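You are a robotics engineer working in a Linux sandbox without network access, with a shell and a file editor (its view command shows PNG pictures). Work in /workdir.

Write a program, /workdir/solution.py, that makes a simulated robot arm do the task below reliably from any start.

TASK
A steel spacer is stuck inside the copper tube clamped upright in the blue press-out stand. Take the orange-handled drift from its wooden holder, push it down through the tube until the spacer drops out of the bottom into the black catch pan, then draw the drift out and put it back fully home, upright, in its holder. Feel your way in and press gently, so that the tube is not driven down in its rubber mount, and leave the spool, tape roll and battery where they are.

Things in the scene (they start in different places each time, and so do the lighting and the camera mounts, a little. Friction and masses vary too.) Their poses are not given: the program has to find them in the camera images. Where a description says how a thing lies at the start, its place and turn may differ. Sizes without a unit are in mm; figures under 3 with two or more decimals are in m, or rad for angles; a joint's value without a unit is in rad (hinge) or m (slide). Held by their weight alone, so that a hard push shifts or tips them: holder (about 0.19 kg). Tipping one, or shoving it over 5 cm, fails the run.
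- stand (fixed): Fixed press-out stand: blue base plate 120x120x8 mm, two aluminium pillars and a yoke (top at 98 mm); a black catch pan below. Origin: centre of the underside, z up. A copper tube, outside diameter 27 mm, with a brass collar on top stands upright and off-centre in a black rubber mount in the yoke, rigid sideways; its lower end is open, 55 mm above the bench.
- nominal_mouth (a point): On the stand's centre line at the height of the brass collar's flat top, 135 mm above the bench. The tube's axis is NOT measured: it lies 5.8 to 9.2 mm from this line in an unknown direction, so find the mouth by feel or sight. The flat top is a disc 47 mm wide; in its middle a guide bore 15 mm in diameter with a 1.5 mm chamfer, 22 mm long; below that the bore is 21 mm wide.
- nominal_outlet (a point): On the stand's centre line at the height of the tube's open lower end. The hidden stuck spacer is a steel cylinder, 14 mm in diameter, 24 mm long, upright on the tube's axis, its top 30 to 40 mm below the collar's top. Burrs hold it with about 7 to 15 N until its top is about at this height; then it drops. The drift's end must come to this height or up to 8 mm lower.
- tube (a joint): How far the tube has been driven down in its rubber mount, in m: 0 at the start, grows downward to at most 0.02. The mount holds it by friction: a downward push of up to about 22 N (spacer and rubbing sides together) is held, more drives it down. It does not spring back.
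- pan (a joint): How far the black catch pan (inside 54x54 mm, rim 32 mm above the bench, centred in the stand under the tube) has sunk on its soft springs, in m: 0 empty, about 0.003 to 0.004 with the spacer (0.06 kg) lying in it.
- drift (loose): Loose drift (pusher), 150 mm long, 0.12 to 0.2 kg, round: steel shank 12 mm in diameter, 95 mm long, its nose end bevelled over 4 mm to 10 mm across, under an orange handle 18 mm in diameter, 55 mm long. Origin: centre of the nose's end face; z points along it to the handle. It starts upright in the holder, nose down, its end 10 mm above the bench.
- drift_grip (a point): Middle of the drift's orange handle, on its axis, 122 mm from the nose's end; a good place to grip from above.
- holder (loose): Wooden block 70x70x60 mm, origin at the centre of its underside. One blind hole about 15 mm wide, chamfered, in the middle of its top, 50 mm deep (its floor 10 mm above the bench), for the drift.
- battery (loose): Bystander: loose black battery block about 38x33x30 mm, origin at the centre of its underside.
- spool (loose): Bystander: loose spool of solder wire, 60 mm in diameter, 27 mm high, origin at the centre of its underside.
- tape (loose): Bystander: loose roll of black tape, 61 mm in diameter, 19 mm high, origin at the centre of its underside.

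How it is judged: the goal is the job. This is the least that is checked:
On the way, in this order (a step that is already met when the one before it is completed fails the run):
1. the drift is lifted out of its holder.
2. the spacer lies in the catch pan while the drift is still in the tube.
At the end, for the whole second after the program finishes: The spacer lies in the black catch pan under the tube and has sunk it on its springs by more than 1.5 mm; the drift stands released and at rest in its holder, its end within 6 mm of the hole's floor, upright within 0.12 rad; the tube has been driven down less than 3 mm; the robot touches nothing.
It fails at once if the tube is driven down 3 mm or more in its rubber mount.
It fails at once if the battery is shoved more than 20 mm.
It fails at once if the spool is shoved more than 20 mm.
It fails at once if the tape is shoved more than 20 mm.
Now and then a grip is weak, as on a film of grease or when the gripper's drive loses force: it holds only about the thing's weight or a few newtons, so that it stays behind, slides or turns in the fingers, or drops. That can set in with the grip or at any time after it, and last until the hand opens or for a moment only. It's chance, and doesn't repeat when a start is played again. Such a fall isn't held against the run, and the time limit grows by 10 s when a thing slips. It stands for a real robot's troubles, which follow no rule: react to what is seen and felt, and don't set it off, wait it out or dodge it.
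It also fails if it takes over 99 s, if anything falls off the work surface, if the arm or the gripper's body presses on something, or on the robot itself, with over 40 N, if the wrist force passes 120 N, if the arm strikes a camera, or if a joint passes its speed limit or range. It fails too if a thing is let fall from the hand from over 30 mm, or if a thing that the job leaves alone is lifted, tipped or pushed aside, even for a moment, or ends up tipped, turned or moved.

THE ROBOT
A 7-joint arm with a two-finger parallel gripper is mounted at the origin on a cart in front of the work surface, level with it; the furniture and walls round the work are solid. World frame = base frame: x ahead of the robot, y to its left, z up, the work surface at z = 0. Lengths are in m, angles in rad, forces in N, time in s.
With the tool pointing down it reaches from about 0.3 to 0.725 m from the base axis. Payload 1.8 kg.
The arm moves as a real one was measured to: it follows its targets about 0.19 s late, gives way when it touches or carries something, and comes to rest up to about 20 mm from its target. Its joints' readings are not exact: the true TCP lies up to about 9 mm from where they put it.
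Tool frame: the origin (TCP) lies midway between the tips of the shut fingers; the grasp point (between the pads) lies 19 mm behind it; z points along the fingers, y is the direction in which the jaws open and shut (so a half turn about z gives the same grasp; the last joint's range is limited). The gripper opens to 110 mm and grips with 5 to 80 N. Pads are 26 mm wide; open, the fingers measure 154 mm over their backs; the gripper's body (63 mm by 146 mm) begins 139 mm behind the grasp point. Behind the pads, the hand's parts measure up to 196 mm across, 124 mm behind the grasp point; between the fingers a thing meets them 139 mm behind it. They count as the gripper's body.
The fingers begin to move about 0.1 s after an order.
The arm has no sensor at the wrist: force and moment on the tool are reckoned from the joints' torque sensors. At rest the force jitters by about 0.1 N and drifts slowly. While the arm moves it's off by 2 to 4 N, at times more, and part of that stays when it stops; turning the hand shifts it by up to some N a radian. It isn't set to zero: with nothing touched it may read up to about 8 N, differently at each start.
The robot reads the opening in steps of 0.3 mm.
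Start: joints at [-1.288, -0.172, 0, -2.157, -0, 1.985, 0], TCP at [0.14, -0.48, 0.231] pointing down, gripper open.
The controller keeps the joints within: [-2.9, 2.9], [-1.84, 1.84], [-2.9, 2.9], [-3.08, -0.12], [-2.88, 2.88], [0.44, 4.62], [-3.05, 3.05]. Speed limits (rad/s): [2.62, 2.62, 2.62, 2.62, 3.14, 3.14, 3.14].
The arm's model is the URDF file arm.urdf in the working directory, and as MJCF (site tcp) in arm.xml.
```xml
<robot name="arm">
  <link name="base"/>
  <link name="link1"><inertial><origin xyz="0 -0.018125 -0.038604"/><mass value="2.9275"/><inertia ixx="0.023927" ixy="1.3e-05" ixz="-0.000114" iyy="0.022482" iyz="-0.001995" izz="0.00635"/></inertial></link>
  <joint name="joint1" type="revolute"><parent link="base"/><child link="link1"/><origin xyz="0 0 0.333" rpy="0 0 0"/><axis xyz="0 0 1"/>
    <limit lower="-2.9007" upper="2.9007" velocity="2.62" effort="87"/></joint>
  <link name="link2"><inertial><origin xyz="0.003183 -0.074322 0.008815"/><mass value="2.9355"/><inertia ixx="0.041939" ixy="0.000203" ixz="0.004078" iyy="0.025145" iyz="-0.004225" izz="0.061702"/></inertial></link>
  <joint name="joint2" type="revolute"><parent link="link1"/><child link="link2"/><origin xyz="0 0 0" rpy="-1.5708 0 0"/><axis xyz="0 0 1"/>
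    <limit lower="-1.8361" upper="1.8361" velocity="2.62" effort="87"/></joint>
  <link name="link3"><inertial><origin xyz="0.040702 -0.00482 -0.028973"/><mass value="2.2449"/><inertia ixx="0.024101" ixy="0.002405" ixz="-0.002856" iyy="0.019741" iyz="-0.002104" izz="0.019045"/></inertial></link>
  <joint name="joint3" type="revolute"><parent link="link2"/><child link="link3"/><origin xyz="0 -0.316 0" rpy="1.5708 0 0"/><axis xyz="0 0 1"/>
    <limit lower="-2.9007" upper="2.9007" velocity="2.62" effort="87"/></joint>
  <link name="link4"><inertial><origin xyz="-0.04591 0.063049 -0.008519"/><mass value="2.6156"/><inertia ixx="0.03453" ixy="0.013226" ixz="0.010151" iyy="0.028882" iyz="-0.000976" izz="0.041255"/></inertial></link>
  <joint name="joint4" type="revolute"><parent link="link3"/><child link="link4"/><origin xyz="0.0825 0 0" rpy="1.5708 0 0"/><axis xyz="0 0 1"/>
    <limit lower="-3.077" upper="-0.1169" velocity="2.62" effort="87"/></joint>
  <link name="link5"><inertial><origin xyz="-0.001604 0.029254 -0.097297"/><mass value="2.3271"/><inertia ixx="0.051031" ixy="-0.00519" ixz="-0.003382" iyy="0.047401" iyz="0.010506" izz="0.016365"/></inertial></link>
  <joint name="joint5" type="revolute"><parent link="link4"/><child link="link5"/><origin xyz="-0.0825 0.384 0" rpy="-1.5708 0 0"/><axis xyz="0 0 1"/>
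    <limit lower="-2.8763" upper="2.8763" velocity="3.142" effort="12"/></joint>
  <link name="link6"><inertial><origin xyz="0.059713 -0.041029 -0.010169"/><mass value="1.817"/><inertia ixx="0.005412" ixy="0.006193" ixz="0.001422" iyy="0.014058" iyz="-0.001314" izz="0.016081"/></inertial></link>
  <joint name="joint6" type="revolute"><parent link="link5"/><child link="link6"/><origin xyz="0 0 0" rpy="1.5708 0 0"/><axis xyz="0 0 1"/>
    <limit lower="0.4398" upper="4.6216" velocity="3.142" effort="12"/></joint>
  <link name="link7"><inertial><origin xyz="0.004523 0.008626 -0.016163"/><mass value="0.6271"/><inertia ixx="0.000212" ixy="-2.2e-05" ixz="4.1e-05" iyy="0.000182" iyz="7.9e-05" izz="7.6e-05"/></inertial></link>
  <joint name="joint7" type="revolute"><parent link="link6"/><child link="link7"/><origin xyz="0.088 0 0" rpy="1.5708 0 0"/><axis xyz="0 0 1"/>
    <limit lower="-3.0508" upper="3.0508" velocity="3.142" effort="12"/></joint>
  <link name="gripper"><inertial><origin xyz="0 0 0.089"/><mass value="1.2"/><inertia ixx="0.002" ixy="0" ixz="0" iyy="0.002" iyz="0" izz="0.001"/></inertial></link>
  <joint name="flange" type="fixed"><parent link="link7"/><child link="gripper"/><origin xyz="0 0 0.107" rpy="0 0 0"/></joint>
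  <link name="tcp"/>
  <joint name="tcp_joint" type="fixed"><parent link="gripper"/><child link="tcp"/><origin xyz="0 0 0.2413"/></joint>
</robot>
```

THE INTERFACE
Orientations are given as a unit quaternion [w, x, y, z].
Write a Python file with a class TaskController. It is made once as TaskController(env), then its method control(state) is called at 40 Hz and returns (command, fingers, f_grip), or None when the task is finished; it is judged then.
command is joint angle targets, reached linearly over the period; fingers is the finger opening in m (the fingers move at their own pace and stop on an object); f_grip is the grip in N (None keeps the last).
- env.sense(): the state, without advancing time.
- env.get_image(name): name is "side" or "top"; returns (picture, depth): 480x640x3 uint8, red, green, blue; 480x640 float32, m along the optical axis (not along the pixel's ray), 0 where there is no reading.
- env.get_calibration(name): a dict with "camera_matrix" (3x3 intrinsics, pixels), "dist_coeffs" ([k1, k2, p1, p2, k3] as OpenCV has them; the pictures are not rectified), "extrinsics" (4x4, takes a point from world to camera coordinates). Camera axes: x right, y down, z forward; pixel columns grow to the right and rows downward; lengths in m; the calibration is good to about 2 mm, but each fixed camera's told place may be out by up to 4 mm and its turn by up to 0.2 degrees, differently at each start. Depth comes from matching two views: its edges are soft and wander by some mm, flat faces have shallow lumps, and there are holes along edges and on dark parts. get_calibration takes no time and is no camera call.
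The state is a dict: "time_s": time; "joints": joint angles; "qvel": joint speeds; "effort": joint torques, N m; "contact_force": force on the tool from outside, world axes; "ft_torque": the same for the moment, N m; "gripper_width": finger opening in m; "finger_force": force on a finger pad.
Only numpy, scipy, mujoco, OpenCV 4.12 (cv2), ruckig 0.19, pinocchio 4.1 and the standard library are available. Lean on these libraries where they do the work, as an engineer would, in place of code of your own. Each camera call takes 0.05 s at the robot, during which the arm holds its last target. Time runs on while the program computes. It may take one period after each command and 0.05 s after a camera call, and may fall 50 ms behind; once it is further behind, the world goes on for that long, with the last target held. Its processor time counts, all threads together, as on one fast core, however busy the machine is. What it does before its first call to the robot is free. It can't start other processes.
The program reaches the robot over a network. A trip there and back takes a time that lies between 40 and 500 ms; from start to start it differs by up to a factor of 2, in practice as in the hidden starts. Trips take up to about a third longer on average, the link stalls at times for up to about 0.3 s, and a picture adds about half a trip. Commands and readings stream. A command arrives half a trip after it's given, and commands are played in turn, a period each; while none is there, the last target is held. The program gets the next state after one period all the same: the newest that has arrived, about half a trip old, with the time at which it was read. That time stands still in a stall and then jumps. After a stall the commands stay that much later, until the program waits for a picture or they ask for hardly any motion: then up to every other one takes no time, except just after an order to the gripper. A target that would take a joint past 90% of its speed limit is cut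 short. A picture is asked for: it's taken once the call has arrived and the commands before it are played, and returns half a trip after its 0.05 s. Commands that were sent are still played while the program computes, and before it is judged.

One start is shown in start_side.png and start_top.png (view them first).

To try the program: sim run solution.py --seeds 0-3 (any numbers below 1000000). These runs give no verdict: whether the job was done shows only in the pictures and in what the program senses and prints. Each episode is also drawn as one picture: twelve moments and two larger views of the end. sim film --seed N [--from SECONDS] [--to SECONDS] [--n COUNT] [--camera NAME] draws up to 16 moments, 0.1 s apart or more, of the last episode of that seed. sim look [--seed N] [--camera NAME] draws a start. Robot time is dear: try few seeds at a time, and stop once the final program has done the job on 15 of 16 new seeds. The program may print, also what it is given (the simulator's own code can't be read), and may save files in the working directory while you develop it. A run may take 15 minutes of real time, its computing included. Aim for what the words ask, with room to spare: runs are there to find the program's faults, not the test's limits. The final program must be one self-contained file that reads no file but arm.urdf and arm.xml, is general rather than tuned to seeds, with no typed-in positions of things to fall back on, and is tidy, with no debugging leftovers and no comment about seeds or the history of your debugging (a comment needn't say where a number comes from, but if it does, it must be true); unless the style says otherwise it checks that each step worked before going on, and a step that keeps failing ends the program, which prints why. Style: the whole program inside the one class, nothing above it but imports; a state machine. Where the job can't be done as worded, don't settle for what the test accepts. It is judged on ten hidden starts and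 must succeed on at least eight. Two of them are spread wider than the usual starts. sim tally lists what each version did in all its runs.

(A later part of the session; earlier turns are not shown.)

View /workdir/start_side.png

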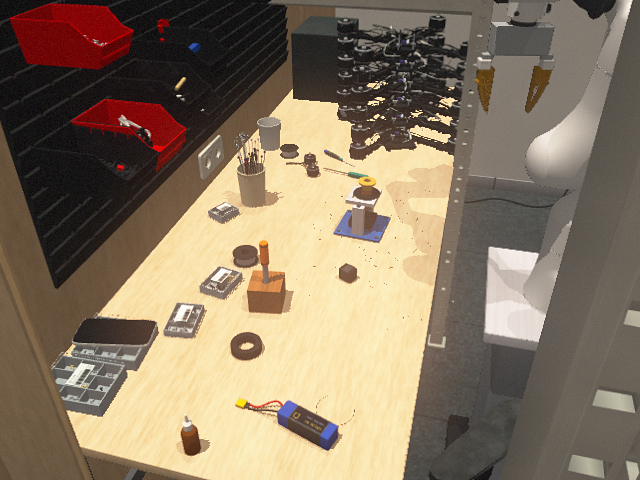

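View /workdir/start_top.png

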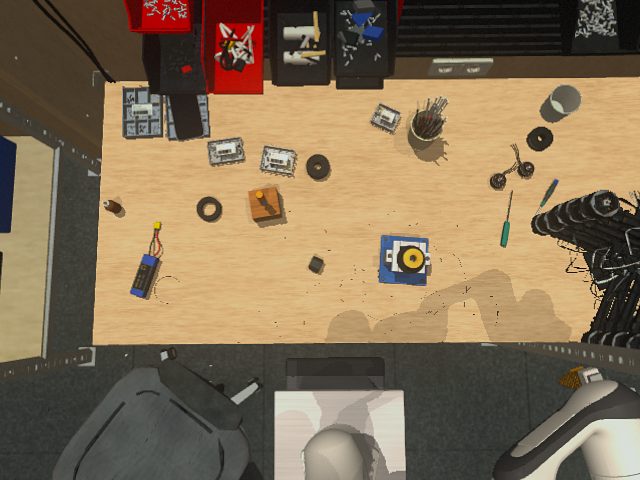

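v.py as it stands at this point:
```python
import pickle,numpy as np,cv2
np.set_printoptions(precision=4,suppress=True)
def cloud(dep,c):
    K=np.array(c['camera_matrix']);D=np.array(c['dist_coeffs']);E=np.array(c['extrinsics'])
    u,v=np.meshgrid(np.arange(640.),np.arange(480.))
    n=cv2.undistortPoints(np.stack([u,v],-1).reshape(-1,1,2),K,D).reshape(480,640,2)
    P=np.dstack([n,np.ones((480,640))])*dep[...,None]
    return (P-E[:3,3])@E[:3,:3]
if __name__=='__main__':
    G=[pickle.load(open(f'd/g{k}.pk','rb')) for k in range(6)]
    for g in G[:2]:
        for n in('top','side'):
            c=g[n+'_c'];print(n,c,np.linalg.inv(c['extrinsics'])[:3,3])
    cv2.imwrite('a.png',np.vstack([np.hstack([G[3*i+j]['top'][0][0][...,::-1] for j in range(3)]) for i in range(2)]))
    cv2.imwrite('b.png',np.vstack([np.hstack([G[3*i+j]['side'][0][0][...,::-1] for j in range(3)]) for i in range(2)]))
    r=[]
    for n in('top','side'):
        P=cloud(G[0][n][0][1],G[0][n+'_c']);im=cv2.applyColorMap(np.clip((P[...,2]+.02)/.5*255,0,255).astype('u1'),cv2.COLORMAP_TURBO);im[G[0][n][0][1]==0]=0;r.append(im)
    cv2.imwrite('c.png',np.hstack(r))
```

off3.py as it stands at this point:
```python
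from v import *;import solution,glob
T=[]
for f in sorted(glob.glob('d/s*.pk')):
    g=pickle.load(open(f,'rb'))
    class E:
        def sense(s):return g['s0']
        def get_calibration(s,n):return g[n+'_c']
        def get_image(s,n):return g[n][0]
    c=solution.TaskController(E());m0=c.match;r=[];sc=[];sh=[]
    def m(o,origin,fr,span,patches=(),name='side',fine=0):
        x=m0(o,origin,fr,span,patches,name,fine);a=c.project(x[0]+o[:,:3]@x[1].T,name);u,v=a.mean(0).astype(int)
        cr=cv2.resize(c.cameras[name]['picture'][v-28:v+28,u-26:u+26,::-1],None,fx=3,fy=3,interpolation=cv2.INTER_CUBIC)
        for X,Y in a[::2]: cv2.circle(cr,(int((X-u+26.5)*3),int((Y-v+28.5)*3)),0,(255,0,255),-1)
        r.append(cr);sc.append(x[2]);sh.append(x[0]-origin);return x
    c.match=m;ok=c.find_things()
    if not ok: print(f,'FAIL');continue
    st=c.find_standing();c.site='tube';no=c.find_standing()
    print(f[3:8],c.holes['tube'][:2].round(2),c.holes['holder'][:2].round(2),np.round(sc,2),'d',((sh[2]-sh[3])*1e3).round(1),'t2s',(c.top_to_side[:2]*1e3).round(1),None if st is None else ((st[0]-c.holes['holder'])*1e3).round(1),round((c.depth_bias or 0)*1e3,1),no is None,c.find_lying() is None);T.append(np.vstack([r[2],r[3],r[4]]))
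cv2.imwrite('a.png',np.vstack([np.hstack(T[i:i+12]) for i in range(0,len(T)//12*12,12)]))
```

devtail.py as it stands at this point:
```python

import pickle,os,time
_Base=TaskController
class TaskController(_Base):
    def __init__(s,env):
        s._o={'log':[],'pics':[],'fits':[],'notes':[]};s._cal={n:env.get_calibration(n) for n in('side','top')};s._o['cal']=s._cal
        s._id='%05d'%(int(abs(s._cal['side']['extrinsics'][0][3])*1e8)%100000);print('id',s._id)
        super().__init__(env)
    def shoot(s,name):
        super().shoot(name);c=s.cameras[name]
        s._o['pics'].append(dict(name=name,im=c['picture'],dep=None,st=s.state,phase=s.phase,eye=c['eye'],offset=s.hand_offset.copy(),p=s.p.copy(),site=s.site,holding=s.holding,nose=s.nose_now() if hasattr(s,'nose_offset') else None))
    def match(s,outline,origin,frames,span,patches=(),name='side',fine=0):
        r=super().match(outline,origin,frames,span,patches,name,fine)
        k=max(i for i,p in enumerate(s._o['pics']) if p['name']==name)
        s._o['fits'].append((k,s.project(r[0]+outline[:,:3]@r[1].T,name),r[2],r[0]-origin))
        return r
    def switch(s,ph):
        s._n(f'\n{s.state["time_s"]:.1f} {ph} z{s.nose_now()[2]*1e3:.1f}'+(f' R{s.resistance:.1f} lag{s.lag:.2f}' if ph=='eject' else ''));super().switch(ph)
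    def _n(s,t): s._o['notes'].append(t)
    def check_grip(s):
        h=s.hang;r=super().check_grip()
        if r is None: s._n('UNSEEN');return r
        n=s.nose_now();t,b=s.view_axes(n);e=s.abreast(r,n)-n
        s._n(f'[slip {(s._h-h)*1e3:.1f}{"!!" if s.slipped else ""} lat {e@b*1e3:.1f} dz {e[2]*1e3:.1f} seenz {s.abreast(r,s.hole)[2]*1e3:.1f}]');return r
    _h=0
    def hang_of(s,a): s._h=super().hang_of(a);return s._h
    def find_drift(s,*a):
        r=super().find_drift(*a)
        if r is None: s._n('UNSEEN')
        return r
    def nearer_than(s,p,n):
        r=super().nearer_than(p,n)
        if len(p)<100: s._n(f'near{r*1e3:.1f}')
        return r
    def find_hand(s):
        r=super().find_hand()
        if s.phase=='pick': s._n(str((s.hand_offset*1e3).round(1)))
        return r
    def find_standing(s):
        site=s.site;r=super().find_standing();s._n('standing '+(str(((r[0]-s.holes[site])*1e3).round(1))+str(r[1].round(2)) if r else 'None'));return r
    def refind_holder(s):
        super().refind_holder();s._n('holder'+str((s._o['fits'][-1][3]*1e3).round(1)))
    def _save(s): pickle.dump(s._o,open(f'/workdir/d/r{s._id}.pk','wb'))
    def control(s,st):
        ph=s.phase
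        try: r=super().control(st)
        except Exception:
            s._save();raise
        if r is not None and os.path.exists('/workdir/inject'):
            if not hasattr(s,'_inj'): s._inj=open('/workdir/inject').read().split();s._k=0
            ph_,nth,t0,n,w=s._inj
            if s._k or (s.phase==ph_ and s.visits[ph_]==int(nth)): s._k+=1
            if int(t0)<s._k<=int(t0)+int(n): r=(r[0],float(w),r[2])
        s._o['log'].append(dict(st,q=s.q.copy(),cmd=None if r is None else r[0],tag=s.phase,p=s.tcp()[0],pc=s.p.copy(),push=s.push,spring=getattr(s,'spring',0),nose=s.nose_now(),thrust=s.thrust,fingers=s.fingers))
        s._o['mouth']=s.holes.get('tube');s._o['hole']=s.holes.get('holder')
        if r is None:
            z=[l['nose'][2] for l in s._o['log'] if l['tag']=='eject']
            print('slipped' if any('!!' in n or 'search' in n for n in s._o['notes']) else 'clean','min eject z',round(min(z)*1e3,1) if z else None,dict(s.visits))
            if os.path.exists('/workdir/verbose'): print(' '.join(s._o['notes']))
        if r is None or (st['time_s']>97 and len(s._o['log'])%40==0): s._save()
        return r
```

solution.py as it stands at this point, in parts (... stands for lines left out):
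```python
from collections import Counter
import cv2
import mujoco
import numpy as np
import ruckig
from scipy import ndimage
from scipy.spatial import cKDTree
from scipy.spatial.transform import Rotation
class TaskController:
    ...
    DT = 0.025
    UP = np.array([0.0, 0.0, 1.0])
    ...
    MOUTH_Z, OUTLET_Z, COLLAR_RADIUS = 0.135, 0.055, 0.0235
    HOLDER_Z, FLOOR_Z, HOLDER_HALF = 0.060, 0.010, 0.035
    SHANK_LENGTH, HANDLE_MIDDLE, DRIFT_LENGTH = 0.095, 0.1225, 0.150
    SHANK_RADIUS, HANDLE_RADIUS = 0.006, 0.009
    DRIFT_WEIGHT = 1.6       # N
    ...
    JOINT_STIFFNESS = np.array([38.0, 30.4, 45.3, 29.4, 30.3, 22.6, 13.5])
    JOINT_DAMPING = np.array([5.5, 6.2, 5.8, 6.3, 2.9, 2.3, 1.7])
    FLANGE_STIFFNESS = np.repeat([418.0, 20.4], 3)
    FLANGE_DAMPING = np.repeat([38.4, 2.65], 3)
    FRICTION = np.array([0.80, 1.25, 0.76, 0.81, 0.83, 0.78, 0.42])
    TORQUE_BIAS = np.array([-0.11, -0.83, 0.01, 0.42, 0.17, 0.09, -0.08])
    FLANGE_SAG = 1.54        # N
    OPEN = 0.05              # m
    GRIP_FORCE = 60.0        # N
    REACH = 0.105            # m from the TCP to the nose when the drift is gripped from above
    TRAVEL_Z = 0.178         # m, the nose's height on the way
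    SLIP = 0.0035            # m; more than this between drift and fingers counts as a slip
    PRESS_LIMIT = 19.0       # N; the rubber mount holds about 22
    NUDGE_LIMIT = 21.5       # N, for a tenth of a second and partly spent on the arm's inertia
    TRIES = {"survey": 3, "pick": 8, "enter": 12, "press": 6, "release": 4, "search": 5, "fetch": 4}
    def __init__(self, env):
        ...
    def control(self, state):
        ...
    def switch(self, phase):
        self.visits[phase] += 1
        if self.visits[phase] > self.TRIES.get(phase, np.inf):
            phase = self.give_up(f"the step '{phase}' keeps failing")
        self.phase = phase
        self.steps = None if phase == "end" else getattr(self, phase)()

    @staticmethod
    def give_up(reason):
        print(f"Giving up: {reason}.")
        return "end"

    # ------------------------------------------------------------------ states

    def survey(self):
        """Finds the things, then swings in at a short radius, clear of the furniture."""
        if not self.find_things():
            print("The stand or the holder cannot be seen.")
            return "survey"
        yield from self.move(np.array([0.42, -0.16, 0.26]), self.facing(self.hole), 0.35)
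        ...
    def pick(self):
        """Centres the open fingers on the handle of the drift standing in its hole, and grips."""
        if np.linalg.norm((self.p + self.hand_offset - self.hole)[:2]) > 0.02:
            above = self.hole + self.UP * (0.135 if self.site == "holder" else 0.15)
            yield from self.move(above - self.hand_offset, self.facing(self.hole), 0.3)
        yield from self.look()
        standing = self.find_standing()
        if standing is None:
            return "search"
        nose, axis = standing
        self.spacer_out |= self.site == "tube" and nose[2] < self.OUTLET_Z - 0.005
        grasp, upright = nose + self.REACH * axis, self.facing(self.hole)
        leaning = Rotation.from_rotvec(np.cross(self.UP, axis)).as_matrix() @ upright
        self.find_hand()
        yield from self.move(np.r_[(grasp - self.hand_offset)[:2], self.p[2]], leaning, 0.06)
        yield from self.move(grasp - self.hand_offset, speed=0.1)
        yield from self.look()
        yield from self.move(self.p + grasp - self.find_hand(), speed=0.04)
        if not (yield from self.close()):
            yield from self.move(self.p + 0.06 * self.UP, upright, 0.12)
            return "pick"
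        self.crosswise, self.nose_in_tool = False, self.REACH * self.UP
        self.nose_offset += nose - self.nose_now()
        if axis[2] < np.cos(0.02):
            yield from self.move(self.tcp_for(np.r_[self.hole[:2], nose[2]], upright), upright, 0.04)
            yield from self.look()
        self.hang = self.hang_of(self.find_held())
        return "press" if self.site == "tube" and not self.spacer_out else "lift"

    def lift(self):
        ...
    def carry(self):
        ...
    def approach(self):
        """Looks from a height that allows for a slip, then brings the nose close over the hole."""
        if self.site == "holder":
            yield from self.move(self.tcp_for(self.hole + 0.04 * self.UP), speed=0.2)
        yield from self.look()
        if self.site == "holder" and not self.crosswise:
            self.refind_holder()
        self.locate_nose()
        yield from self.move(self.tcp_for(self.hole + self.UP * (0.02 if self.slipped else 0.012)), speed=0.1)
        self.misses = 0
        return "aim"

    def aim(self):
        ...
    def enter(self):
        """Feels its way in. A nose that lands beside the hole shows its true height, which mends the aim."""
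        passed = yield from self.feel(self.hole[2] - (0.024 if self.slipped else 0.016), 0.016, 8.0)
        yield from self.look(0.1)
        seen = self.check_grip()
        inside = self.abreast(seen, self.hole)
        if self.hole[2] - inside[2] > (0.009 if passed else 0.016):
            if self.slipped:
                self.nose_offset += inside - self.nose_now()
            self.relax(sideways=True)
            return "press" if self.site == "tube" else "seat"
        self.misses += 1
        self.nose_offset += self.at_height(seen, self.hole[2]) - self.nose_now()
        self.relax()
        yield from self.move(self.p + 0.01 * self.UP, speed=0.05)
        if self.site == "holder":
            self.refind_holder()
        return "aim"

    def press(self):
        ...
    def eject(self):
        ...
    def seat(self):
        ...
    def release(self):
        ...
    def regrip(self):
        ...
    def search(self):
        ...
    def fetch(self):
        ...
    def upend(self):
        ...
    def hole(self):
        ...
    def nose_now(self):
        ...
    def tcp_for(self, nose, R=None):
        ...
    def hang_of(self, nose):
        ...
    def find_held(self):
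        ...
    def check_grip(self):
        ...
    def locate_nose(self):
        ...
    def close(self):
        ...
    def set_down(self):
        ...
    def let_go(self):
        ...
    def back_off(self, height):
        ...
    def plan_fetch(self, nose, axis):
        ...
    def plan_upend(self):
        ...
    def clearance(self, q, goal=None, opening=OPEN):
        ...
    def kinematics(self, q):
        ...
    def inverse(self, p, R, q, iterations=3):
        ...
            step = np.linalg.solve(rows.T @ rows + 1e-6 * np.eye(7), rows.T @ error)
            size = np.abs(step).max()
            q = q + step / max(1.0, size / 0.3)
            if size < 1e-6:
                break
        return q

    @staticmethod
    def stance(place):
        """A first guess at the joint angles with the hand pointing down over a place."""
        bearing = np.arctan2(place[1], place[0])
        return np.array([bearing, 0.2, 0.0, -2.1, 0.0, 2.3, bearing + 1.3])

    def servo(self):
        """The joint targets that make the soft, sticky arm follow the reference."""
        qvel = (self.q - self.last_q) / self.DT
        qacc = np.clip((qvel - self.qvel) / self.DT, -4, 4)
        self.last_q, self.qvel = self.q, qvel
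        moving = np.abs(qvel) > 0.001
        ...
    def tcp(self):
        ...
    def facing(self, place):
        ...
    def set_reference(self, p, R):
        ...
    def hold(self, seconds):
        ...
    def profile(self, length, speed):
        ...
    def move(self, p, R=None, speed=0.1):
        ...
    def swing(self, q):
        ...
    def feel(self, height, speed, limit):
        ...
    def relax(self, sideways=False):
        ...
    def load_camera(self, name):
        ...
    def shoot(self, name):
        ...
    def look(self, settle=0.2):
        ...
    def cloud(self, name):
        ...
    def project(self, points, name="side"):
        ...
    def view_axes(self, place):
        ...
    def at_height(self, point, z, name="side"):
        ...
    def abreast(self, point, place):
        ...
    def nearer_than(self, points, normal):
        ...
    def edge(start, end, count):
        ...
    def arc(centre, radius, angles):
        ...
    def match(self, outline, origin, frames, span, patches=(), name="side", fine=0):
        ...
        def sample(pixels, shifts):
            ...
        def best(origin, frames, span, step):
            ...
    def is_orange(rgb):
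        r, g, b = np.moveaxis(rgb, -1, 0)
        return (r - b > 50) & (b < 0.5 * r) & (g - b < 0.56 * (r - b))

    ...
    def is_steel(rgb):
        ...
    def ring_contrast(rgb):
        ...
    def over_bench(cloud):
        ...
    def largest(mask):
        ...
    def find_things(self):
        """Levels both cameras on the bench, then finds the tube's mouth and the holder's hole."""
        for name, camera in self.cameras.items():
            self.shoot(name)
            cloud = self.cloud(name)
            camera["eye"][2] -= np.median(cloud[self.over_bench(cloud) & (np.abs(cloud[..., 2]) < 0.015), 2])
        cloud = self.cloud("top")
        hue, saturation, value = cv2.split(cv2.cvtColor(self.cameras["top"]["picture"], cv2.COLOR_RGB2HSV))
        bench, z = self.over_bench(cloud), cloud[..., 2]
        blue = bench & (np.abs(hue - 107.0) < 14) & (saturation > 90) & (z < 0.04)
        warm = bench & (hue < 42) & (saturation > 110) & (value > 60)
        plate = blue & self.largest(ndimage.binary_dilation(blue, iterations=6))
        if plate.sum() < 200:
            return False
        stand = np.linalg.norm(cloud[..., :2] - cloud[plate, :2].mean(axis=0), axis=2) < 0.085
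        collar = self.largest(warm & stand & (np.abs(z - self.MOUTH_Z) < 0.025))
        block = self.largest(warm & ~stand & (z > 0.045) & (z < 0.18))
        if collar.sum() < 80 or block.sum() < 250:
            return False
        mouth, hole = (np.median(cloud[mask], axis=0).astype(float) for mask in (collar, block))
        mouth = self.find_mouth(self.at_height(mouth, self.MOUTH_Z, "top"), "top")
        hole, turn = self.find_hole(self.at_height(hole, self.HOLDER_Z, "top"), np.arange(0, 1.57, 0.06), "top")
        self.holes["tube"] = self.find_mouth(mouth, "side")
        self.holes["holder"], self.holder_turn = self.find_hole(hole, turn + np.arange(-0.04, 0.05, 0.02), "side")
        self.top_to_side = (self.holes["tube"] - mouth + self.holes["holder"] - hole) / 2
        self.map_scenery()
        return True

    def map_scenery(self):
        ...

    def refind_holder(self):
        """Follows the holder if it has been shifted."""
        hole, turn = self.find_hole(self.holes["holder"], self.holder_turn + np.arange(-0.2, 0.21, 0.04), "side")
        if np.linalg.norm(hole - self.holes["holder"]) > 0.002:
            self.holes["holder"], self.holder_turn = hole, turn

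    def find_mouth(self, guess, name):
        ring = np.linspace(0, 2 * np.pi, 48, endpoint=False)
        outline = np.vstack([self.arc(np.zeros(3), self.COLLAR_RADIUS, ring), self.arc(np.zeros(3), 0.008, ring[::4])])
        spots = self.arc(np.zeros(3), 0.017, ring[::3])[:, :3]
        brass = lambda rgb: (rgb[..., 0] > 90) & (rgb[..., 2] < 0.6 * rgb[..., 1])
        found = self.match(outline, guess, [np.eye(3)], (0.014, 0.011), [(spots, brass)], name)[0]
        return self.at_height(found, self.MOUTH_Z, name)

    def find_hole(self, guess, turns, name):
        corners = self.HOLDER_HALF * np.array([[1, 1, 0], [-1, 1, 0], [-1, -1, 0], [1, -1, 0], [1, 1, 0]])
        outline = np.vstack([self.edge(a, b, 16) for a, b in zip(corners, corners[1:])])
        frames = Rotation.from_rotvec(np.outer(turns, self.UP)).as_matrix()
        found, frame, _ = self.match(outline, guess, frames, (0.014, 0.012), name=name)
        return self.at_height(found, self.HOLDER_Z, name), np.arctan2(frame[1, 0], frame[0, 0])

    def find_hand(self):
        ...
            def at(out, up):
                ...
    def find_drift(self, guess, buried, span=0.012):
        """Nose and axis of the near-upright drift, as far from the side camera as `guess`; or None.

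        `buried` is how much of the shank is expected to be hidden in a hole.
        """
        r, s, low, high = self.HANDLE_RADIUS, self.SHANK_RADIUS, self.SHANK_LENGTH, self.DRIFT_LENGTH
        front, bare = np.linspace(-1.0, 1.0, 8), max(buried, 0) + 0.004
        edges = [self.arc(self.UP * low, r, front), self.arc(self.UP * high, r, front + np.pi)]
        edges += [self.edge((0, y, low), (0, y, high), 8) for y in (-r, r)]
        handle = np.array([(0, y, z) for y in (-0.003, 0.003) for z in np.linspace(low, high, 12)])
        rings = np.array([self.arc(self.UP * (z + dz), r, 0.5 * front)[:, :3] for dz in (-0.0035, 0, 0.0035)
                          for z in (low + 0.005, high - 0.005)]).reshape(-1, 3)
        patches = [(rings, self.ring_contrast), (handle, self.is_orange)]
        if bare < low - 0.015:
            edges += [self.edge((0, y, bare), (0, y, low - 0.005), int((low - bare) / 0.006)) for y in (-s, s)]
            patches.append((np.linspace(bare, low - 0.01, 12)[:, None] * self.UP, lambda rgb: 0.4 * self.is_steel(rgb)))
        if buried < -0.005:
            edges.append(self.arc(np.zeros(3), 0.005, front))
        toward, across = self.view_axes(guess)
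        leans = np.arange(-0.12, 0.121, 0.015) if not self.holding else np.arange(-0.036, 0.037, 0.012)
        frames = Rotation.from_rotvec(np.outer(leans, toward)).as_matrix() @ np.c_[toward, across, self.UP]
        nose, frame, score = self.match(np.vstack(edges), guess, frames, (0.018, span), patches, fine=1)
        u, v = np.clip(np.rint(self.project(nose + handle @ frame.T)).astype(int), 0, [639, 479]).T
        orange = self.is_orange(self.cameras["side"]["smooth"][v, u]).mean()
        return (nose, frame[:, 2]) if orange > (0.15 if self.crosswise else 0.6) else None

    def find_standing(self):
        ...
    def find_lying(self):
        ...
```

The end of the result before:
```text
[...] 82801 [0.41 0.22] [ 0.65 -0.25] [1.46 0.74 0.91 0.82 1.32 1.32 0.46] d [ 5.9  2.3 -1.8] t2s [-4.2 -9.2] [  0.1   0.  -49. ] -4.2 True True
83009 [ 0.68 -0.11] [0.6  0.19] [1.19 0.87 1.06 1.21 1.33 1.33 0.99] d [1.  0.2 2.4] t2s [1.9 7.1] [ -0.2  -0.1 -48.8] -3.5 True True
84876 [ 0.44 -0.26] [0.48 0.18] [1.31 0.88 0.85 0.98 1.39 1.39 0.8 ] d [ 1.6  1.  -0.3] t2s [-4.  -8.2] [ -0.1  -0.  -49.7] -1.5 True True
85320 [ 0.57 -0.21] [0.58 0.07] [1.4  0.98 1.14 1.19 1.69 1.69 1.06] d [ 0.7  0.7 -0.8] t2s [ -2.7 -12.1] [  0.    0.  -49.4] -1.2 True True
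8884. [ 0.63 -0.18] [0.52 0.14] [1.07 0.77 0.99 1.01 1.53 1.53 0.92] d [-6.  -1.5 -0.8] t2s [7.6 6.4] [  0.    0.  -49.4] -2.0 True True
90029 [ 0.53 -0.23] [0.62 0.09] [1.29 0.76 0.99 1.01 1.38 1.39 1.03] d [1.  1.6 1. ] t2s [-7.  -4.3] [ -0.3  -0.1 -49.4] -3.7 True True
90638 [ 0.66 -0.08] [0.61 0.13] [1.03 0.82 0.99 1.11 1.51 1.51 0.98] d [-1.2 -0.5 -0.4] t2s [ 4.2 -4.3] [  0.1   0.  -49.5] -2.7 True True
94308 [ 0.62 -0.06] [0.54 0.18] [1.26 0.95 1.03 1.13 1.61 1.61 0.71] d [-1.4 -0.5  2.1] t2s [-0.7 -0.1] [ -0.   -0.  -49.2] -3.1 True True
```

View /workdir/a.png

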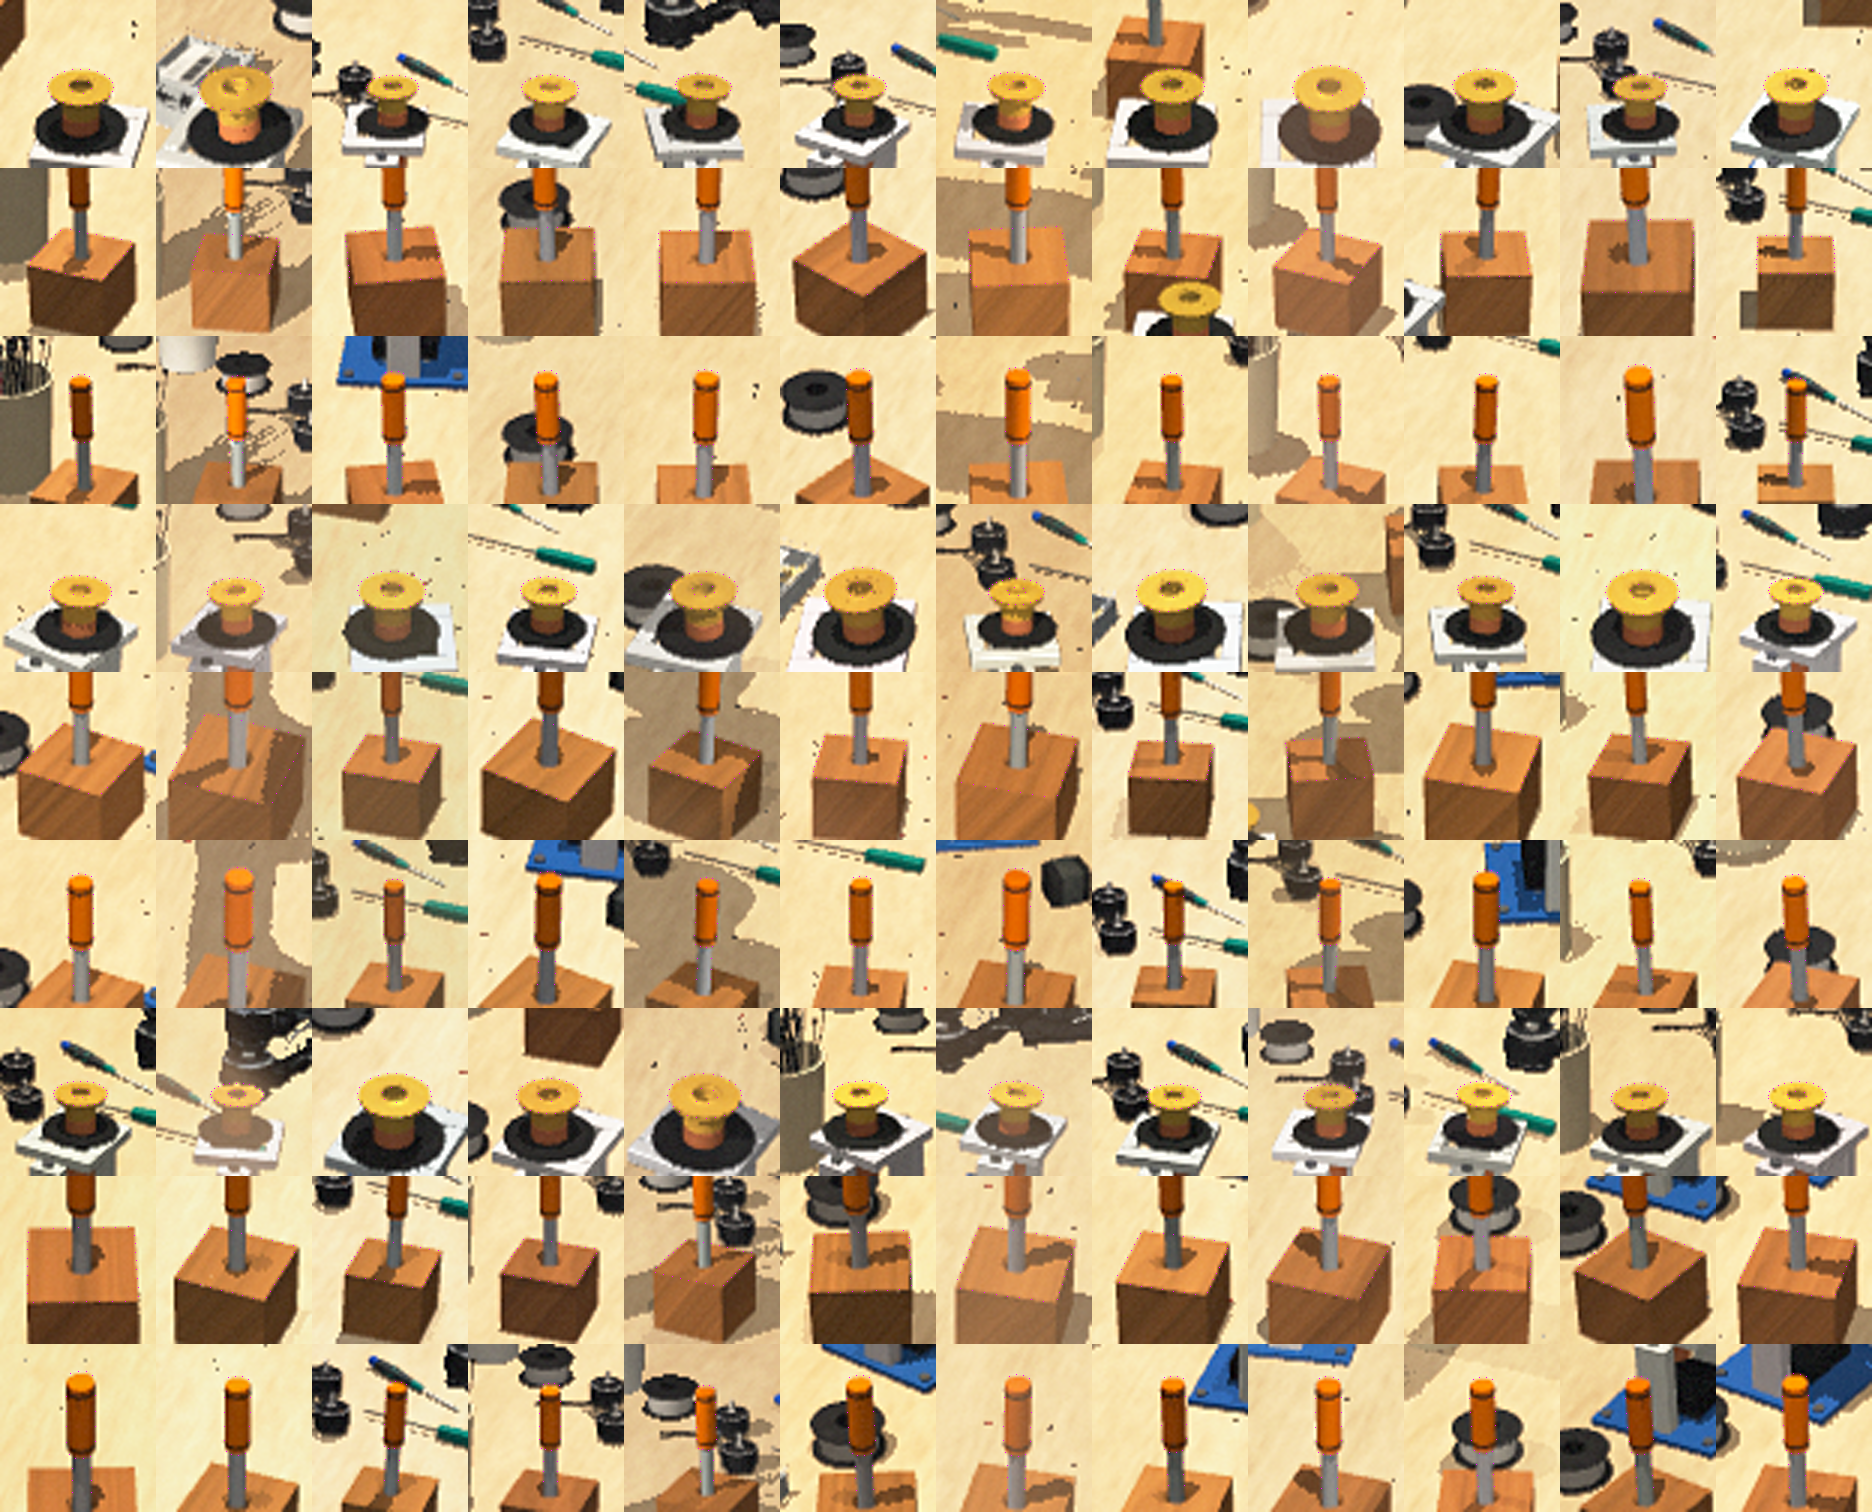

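```bash
cd /workdir; cat > cl.py <<'E'
from v import *;import solution,glob
A=[];C=[]
for f in sorted(glob.glob('d/s*.pk')):
    g=pickle.load(open(f,'rb'))
    class E:
        def sense(s):return g['s0']
        def get_calibration(s,n):return g[n+'_c']
        def get_image(s,n):return g[n][0]
    c=solution.TaskController(E());c.find_things();P=c.cloud('top')[g['top'][0][1]>0];A.append(P[(P[:,0]>.7)&(P[:,2]>.2)]);C.append((f,c))
A=np.vstack(A)
print('front x by y (rows z)');ys=np.arange(-.5,.42,.03);print('     ',' '.join(f'{y*100:4.0f}' for y in ys))
for z in np.arange(.2,.65,.04):
    r=[]
    for y in ys:
        x=np.sort(A[(A[:,1]>y)&(A[:,1]<y+.03)&(A[:,2]>z)&(A[:,2]<z+.04),0]);r.append(f'{x[40]*1e3:4.0f}' if len(x)>80 else '   -')
    print(f'{z:.2f} ',' '.join(r))
for f,c in C:
    a,b=c.holes['holder'],c.holes['tube']
    if max(a[0],b[0])>.635:
        print(f,a[:2].round(3),b[:2].round(3))
E
python cl.py
```

```text
front x by y (rows z)
       -50  -47  -44  -41  -38  -35  -32  -29  -26  -23  -20  -17  -14  -11   -8   -5   -2    1    4    7   10   13   16   19   22   25   28   31   34   37   40
0.20   933  936  936  935  935  935  935  935  936  937  936  929  919    -    -    -  857    -    -    -    -  899  884    -    -    -    -    -    -    -    -
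0.24   917  935  935  935  935  935  936  935  935  936  936  934  914    -    -    -    -    -    -    -    -  873  817    -    -    -    -    -    -    -  863
0.28   906  920  933  934  935  934  934  933  935  935  935  934  897  802  798  800  800    -    -    -    -  837  802    -    -  803    -    -    -    -  896
0.32     -  906  934  934  935  934  934  935  934  935  935  935  867  791  788  787  789  805    -    -  807  777  773  772  772  773  771  770  771  782  911
0.36     -  926  882  934  933  934  933  932  934  935  935  935  886  794  789  790  793  774  773  772  773  772  767  766  766  767  765  764  766  776  922
0.40     -    -  843  931  935  934  934  936  935  936  936  935  898  774  771  770  772  770  768  767  768  787  928  870  871  803  865  862  807  810  932
0.44     -  793    -  797  937  938  937  939    -    -    -    -  921  767  764  764  765  783  933  934  813  818    -    -    -  866    -    -    -    -    -
0.48   776  772  773  772  778    -    -    -    -    -    -    -    -  808  833  873  840  810    -    -    -    -    -    -    -  830    -    -    -    -    -
0.52   769  764  763  763  768    -    -    -    -    -    -    -    -    -    -    -    -    -    -    -    -    -    -    -  806  798  798  800  809    -    -
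0.56   805    -    -  810  803    -    -    -    -    -    -    -    -    -    -    -    -    -    -    -    -    -    -    -  786  784  785  786  800    -    -
0.60     -    -    -    -    -    -    -    -    -    -    -    -    -    -    -    -    -    -    -    -    -    -    -    -  820    -    -  816  825    -    -
0.64     -    -    -    -    -    -    -    -    -    -    -    -    -    -    -    -    -    -    -    -    -    -    -    -    -    -    -    -    -    -    -
d/s11063.pk [ 0.693 -0.13 ] [0.528 0.102]
d/s11073.pk [ 0.684 -0.221] [0.625 0.294]
d/s42101.pk [ 0.65  -0.077] [0.482 0.283]
d/s52483.pk [0.447 0.26 ] [ 0.653 -0.118]
d/s68325.pk [ 0.638 -0.079] [0.447 0.259]
d/s82426.pk [ 0.664 -0.176] [0.588 0.113]
d/s82801.pk [ 0.654 -0.254] [0.414 0.219]
d/s83009.pk [0.604 0.186] [ 0.68  -0.113]
d/s90638.pk [0.611 0.13 ] [ 0.656 -0.083]
```

```bash
cd /workdir; python - <<'E'
s=open('solution.py').read()
def rep(a,b):
    global s
    assert s.count(a)==1,a
    s=s.replace(a,b)
rep("(b < 0.5 * r)","(b < 0.58 * r)")
rep('''        hole, turn = self.find_hole(self.at_height(hole, self.HOLDER_Z, "top"), np.arange(0, 1.57, 0.06), "top")
        self.holes["tube"] = self.find_mouth(mouth, "side")
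        self.holes["holder"], self.holder_turn = self.find_hole(hole, turn + np.arange(-0.04, 0.05, 0.02), "side")
        self.top_to_side = (self.holes["tube"] - mouth + self.holes["holder"] - hole) / 2
''','''        hole, turn, _ = self.find_hole(self.at_height(hole, self.HOLDER_Z, "top"), np.arange(0, 1.57, 0.06), name="top")
        self.holes["tube"] = self.find_mouth(mouth, "side")
        self.top_to_side = self.holes["tube"] - mouth
        turns = turn + np.arange(-0.09, 0.1, 0.03)
        self.holes["holder"], self.holder_turn, _ = self.find_hole(hole + self.top_to_side, turns)
''')
rep('''        hole, turn = self.find_hole(self.holes["holder"], self.holder_turn + np.arange(-0.2, 0.21, 0.04), "side")
        if np''','''        near = self.find_hole(self.holes["holder"], [self.holder_turn], 0.0)
        far = self.find_hole(self.holes["holder"], self.holder_turn + np.arange(-0.2, 0.21, 0.04), 0.02)
        hole, turn, _ = far if far[2] > near[2] + 0.1 else near
        if np''')
rep('''    def find_mouth(self, guess, name):
''','''    def find_mouth(self, guess, name):
        """The centre of the brass collar's top."""
''')
rep('''        brass = lambda rgb: (rgb[..., 0] > 90) & (rgb[..., 2] < 0.6 * rgb[..., 1])
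''','')
rep("(0.014, 0.011), [(spots, brass)]","(0.019, 0.012), [(spots, self.is_brass)]")
rep('''    @staticmethod
    def is_steel''','''    @staticmethod
    def is_brass(rgb):
        r, g, b = np.moveaxis(rgb, -1, 0)
        return (r > 90) & (b < 0.6 * g)

    @staticmethod
    def is_steel''')
rep('''    def find_hole(self, guess, turns, name):
''','''    def find_hole(self, guess, turns, span=0.013, name="side"):
        """The centre and turn of the holder's top, and the score of the match."""
''')
rep("found, frame, _ = self.match(outline, guess, frames, (0.014, 0.012), name=name)","found, frame, score = self.match(outline, guess, frames, (span, span), name=name)")
rep("np.arctan2(frame[1, 0], frame[0, 0])\n","np.arctan2(frame[1, 0], frame[0, 0]), score\n")
rep("return (nose, frame[:, 2]) if orange > (0.15 if self.crosswise else 0.6) else None","found = orange > 0.15 if self.holding else orange > 0.4 and score > 0.8\n        return (nose, frame[:, 2]) if found else None")
rep('''        yield from self.look()
        standing = self.find_standing()
        if standing is None:
            return "search"
        nose, axis = standing
        self.spacer_out |=''','''        yield from self.look()
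        self.refind_holder()
        standing = self.find_standing()
        if standing is None:
            return "search"
        nose, axis = standing
        self.spacer_out |=''')
rep('''        if self.site == "holder" and not self.crosswise:
            self.refind_holder()
''','''        self.refind_holder()
''')
rep('''        if self.site == "holder":
            self.refind_holder()
        return "aim"''','''        self.refind_holder()
        return "aim"''')
rep('''        """Follows the holder if it has been shifted."""
''','''        """Follows the holder, when working at it, if it has been shifted."""
        if self.site != "holder":
            return
''')
rep("np.arange(-0.12, 0.121, 0.015) if not self.holding else np.arange(-0.036, 0.037, 0.012)","np.linspace(-0.036, 0.036, 7) if self.holding else np.linspace(-0.12, 0.12, 17)")
rep('''        frames = Rotation.from_rotvec(np.outer(leans, toward)).as_matrix() @ np.c_[toward, across, self.UP]
''','''        frames = Rotation.from_rotvec(np.outer(leans, toward)).as_matrix() @ np.c_[toward, across, self.UP]
''')
open('solution.py','w').write(s)
d=open('devtail.py').read()
d=d.replace("super().refind_holder();s._n('holder'+str((s._o['fits'][-1][3]*1e3).round(1)))","h=s.holes['holder'];super().refind_holder()\n        if s.holes['holder'] is not h: s._n('HOLDER MOVED'+str(((s.holes['holder']-h)*1e3).round(1)))")
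d=d.replace("            if os.path.exists('/workdir/verbose'): print","            if os.path.exists('/workdir/verbose') or s.visits['pick']>1 or s.visits['enter']!=2 or any(k in n for n in s._o['notes'] for k in('!!','UNSEEN','MOVED')): print")
d=d.replace("dict(s.visits))","'R',round(s.resistance,1),[n for n in s._o['notes'] if 'standing' in n][-1])")
open('devtail.py','w').write(d)
E
python off3.py | awk '{print}' | cut -c1-170 | grep -v "True True" ; python off3.py | grep -c "True True"; rm -f verbose; cat solution.py devtail.py > dev.py
echo "press 1 70 45 0.0195" > inject; sim run dev.py --seeds 7; rm inject; sim run dev.py --seeds 200-203
```

```text
39475 [0.56 0.11] [ 0.63 -0.06] [1.37 0.84 1.17 1.08 1.66 1.66 1.5  1.32] d [-6.5 -2.3 -4.1] t2s [0.4 2.2] [  0.1   0.  -49.1] -10.2 False True
35
seed 7: ran (46.26 s, 0.43 s of it while the program computed)
  peaks (forces smoothed over 0.04 s; joint_speed as a share of its limit): {'wrist_N': 3.88, 'joint_speed': 0.33}
  printed:
    id 98310
    Done: the spacer is pressed out and the drift is back in its holder.
    slipped min eject z 50.9 R 4.4 standing [  0.1   0.  -49.4][-0. -0.  1.]
    
    0.0 survey z124.8 
    2.4 pick z153.8 near-3.1 standing [  0.2   0.  -49.3][-0.01 -0.    1.  ] [-1.4  4.8 -0.9] [-1.5  4.1 -0.9] [-1.5  4.1 -1. ] 
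    7.9 lift z10.7 [slip 0.2 lat 0.7 dz -0.5 seenz 35.1] 
    10.5 carry z173.3 
    12.2 approach z179.7 [slip -0.1 lat 6.1 dz -1.0 seenz 176.1] 
    13.7 aim z147.5 [slip -0.1 lat 0.0 dz -0.2 seenz 146.7] 
    14.8 enter z143.2 [slip -0.4 lat -0.9 dz 0.5 seenz 117.7] 
    16.8 press z117.4 [slip -21.2!! lat -4.0 dz 0.3 seenz 86.3] 
    21.5 regrip z86.0 
    22.0 pick z85.7 near-3.3 standing [  0.1   0.  -48.3][-0. -0.  1.] [-5.2  3.8 -0.9] [-5.1  3.4 -1.4] [-5.2  3.9 -0.8] 
    26.0 press z86.7 [slip -0.0 lat 3.1 dz 0.3 seenz 64.2] 
    28.7 eject z64.1 R4.4 lag0.19 [slip -0.0 lat 3.6 dz 0.3 seenz 51.0] 
    31.0 lift z50.9 [slip 0.3 lat -1.1 dz -0.0 seenz 77.1] 
    33.4 carry z173.8 
    35.1 approach z178.8 [slip 0.6 lat -4.1 dz -0.9 seenz 97.9] 
    37.3 aim z73.5 [slip 0.8 lat 0.2 dz 0.0 seenz 71.0] 
    38.4 enter z68.1 [slip 0.5 lat 0.9 dz 0.6 seenz 42.6] 
    40.4 seat z42.0 
    42.5 release z11.6 near-2.3 standing [  0.1   0.  -49.4][-0. -0.  1.] 
    44.8 end z102.3
seed 7 drawn, picture: /workdir/pics/film_58_7.png
1 run
seed 200: ran (42.76 s, 0.38 s of it while the program computed)
  peaks (forces smoothed over 0.04 s; joint_speed as a share of its limit): {'wrist_N': 3.38, 'joint_speed': 0.31}
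  printed:
    id 04290
    Done: the spacer is pressed out and the drift is back in its holder.
    clean min eject z 50.0 R 3.8 standing [  0.    0.  -49.2][-0. -0.  1.]
seed 201: ran (40.27 s, 0.41 s of it while the program computed)
  peaks (forces smoothed over 0.04 s; joint_speed as a share of its limit): {'wrist_N': 3.52, 'joint_speed': 0.31}
  printed:
    id 89964
    Done: the spacer is pressed out and the drift is back in its holder.
    clean min eject z 51.0 R 5.2 standing [  0.2   0.1 -48.9][-0.01 -0.    1.  ]
seed 202: ran (39.95 s, 0.4 s of it while the program computed)
  peaks (forces smoothed over 0.04 s; joint_speed as a share of its limit): {'wrist_N': 4.3, 'joint_speed': 0.31}
  printed:
    id 17372
    Done: the spacer is pressed out and the drift is back in its holder.
    clean min eject z 49.9 R 4.9 standing [  0.1   0.  -48.3][-0. -0.  1.]
seed 203: ran (41.04 s, 0.38 s of it while the program computed)
  peaks (forces smoothed over 0.04 s; joint_speed as a share of its limit): {'wrist_N': 3.13, 'joint_speed': 0.31}
  printed:
    id 71757
    Done: the spacer is pressed out and the drift is back in its holder.
    clean min eject z 49.7 R 4.5 standing [  0.2   0.1 -48.7][-0.01 -0.    1.  ]
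seed 200 drawn, picture: /workdir/pics/film_62_200.png
seed 201 drawn, picture: /workdir/pics/film_62_201.png
seed 202 drawn, picture: /workdir/pics/film_62_202.png
seed 203 drawn, picture: /workdir/pics/film_62_203.png
4 run
```

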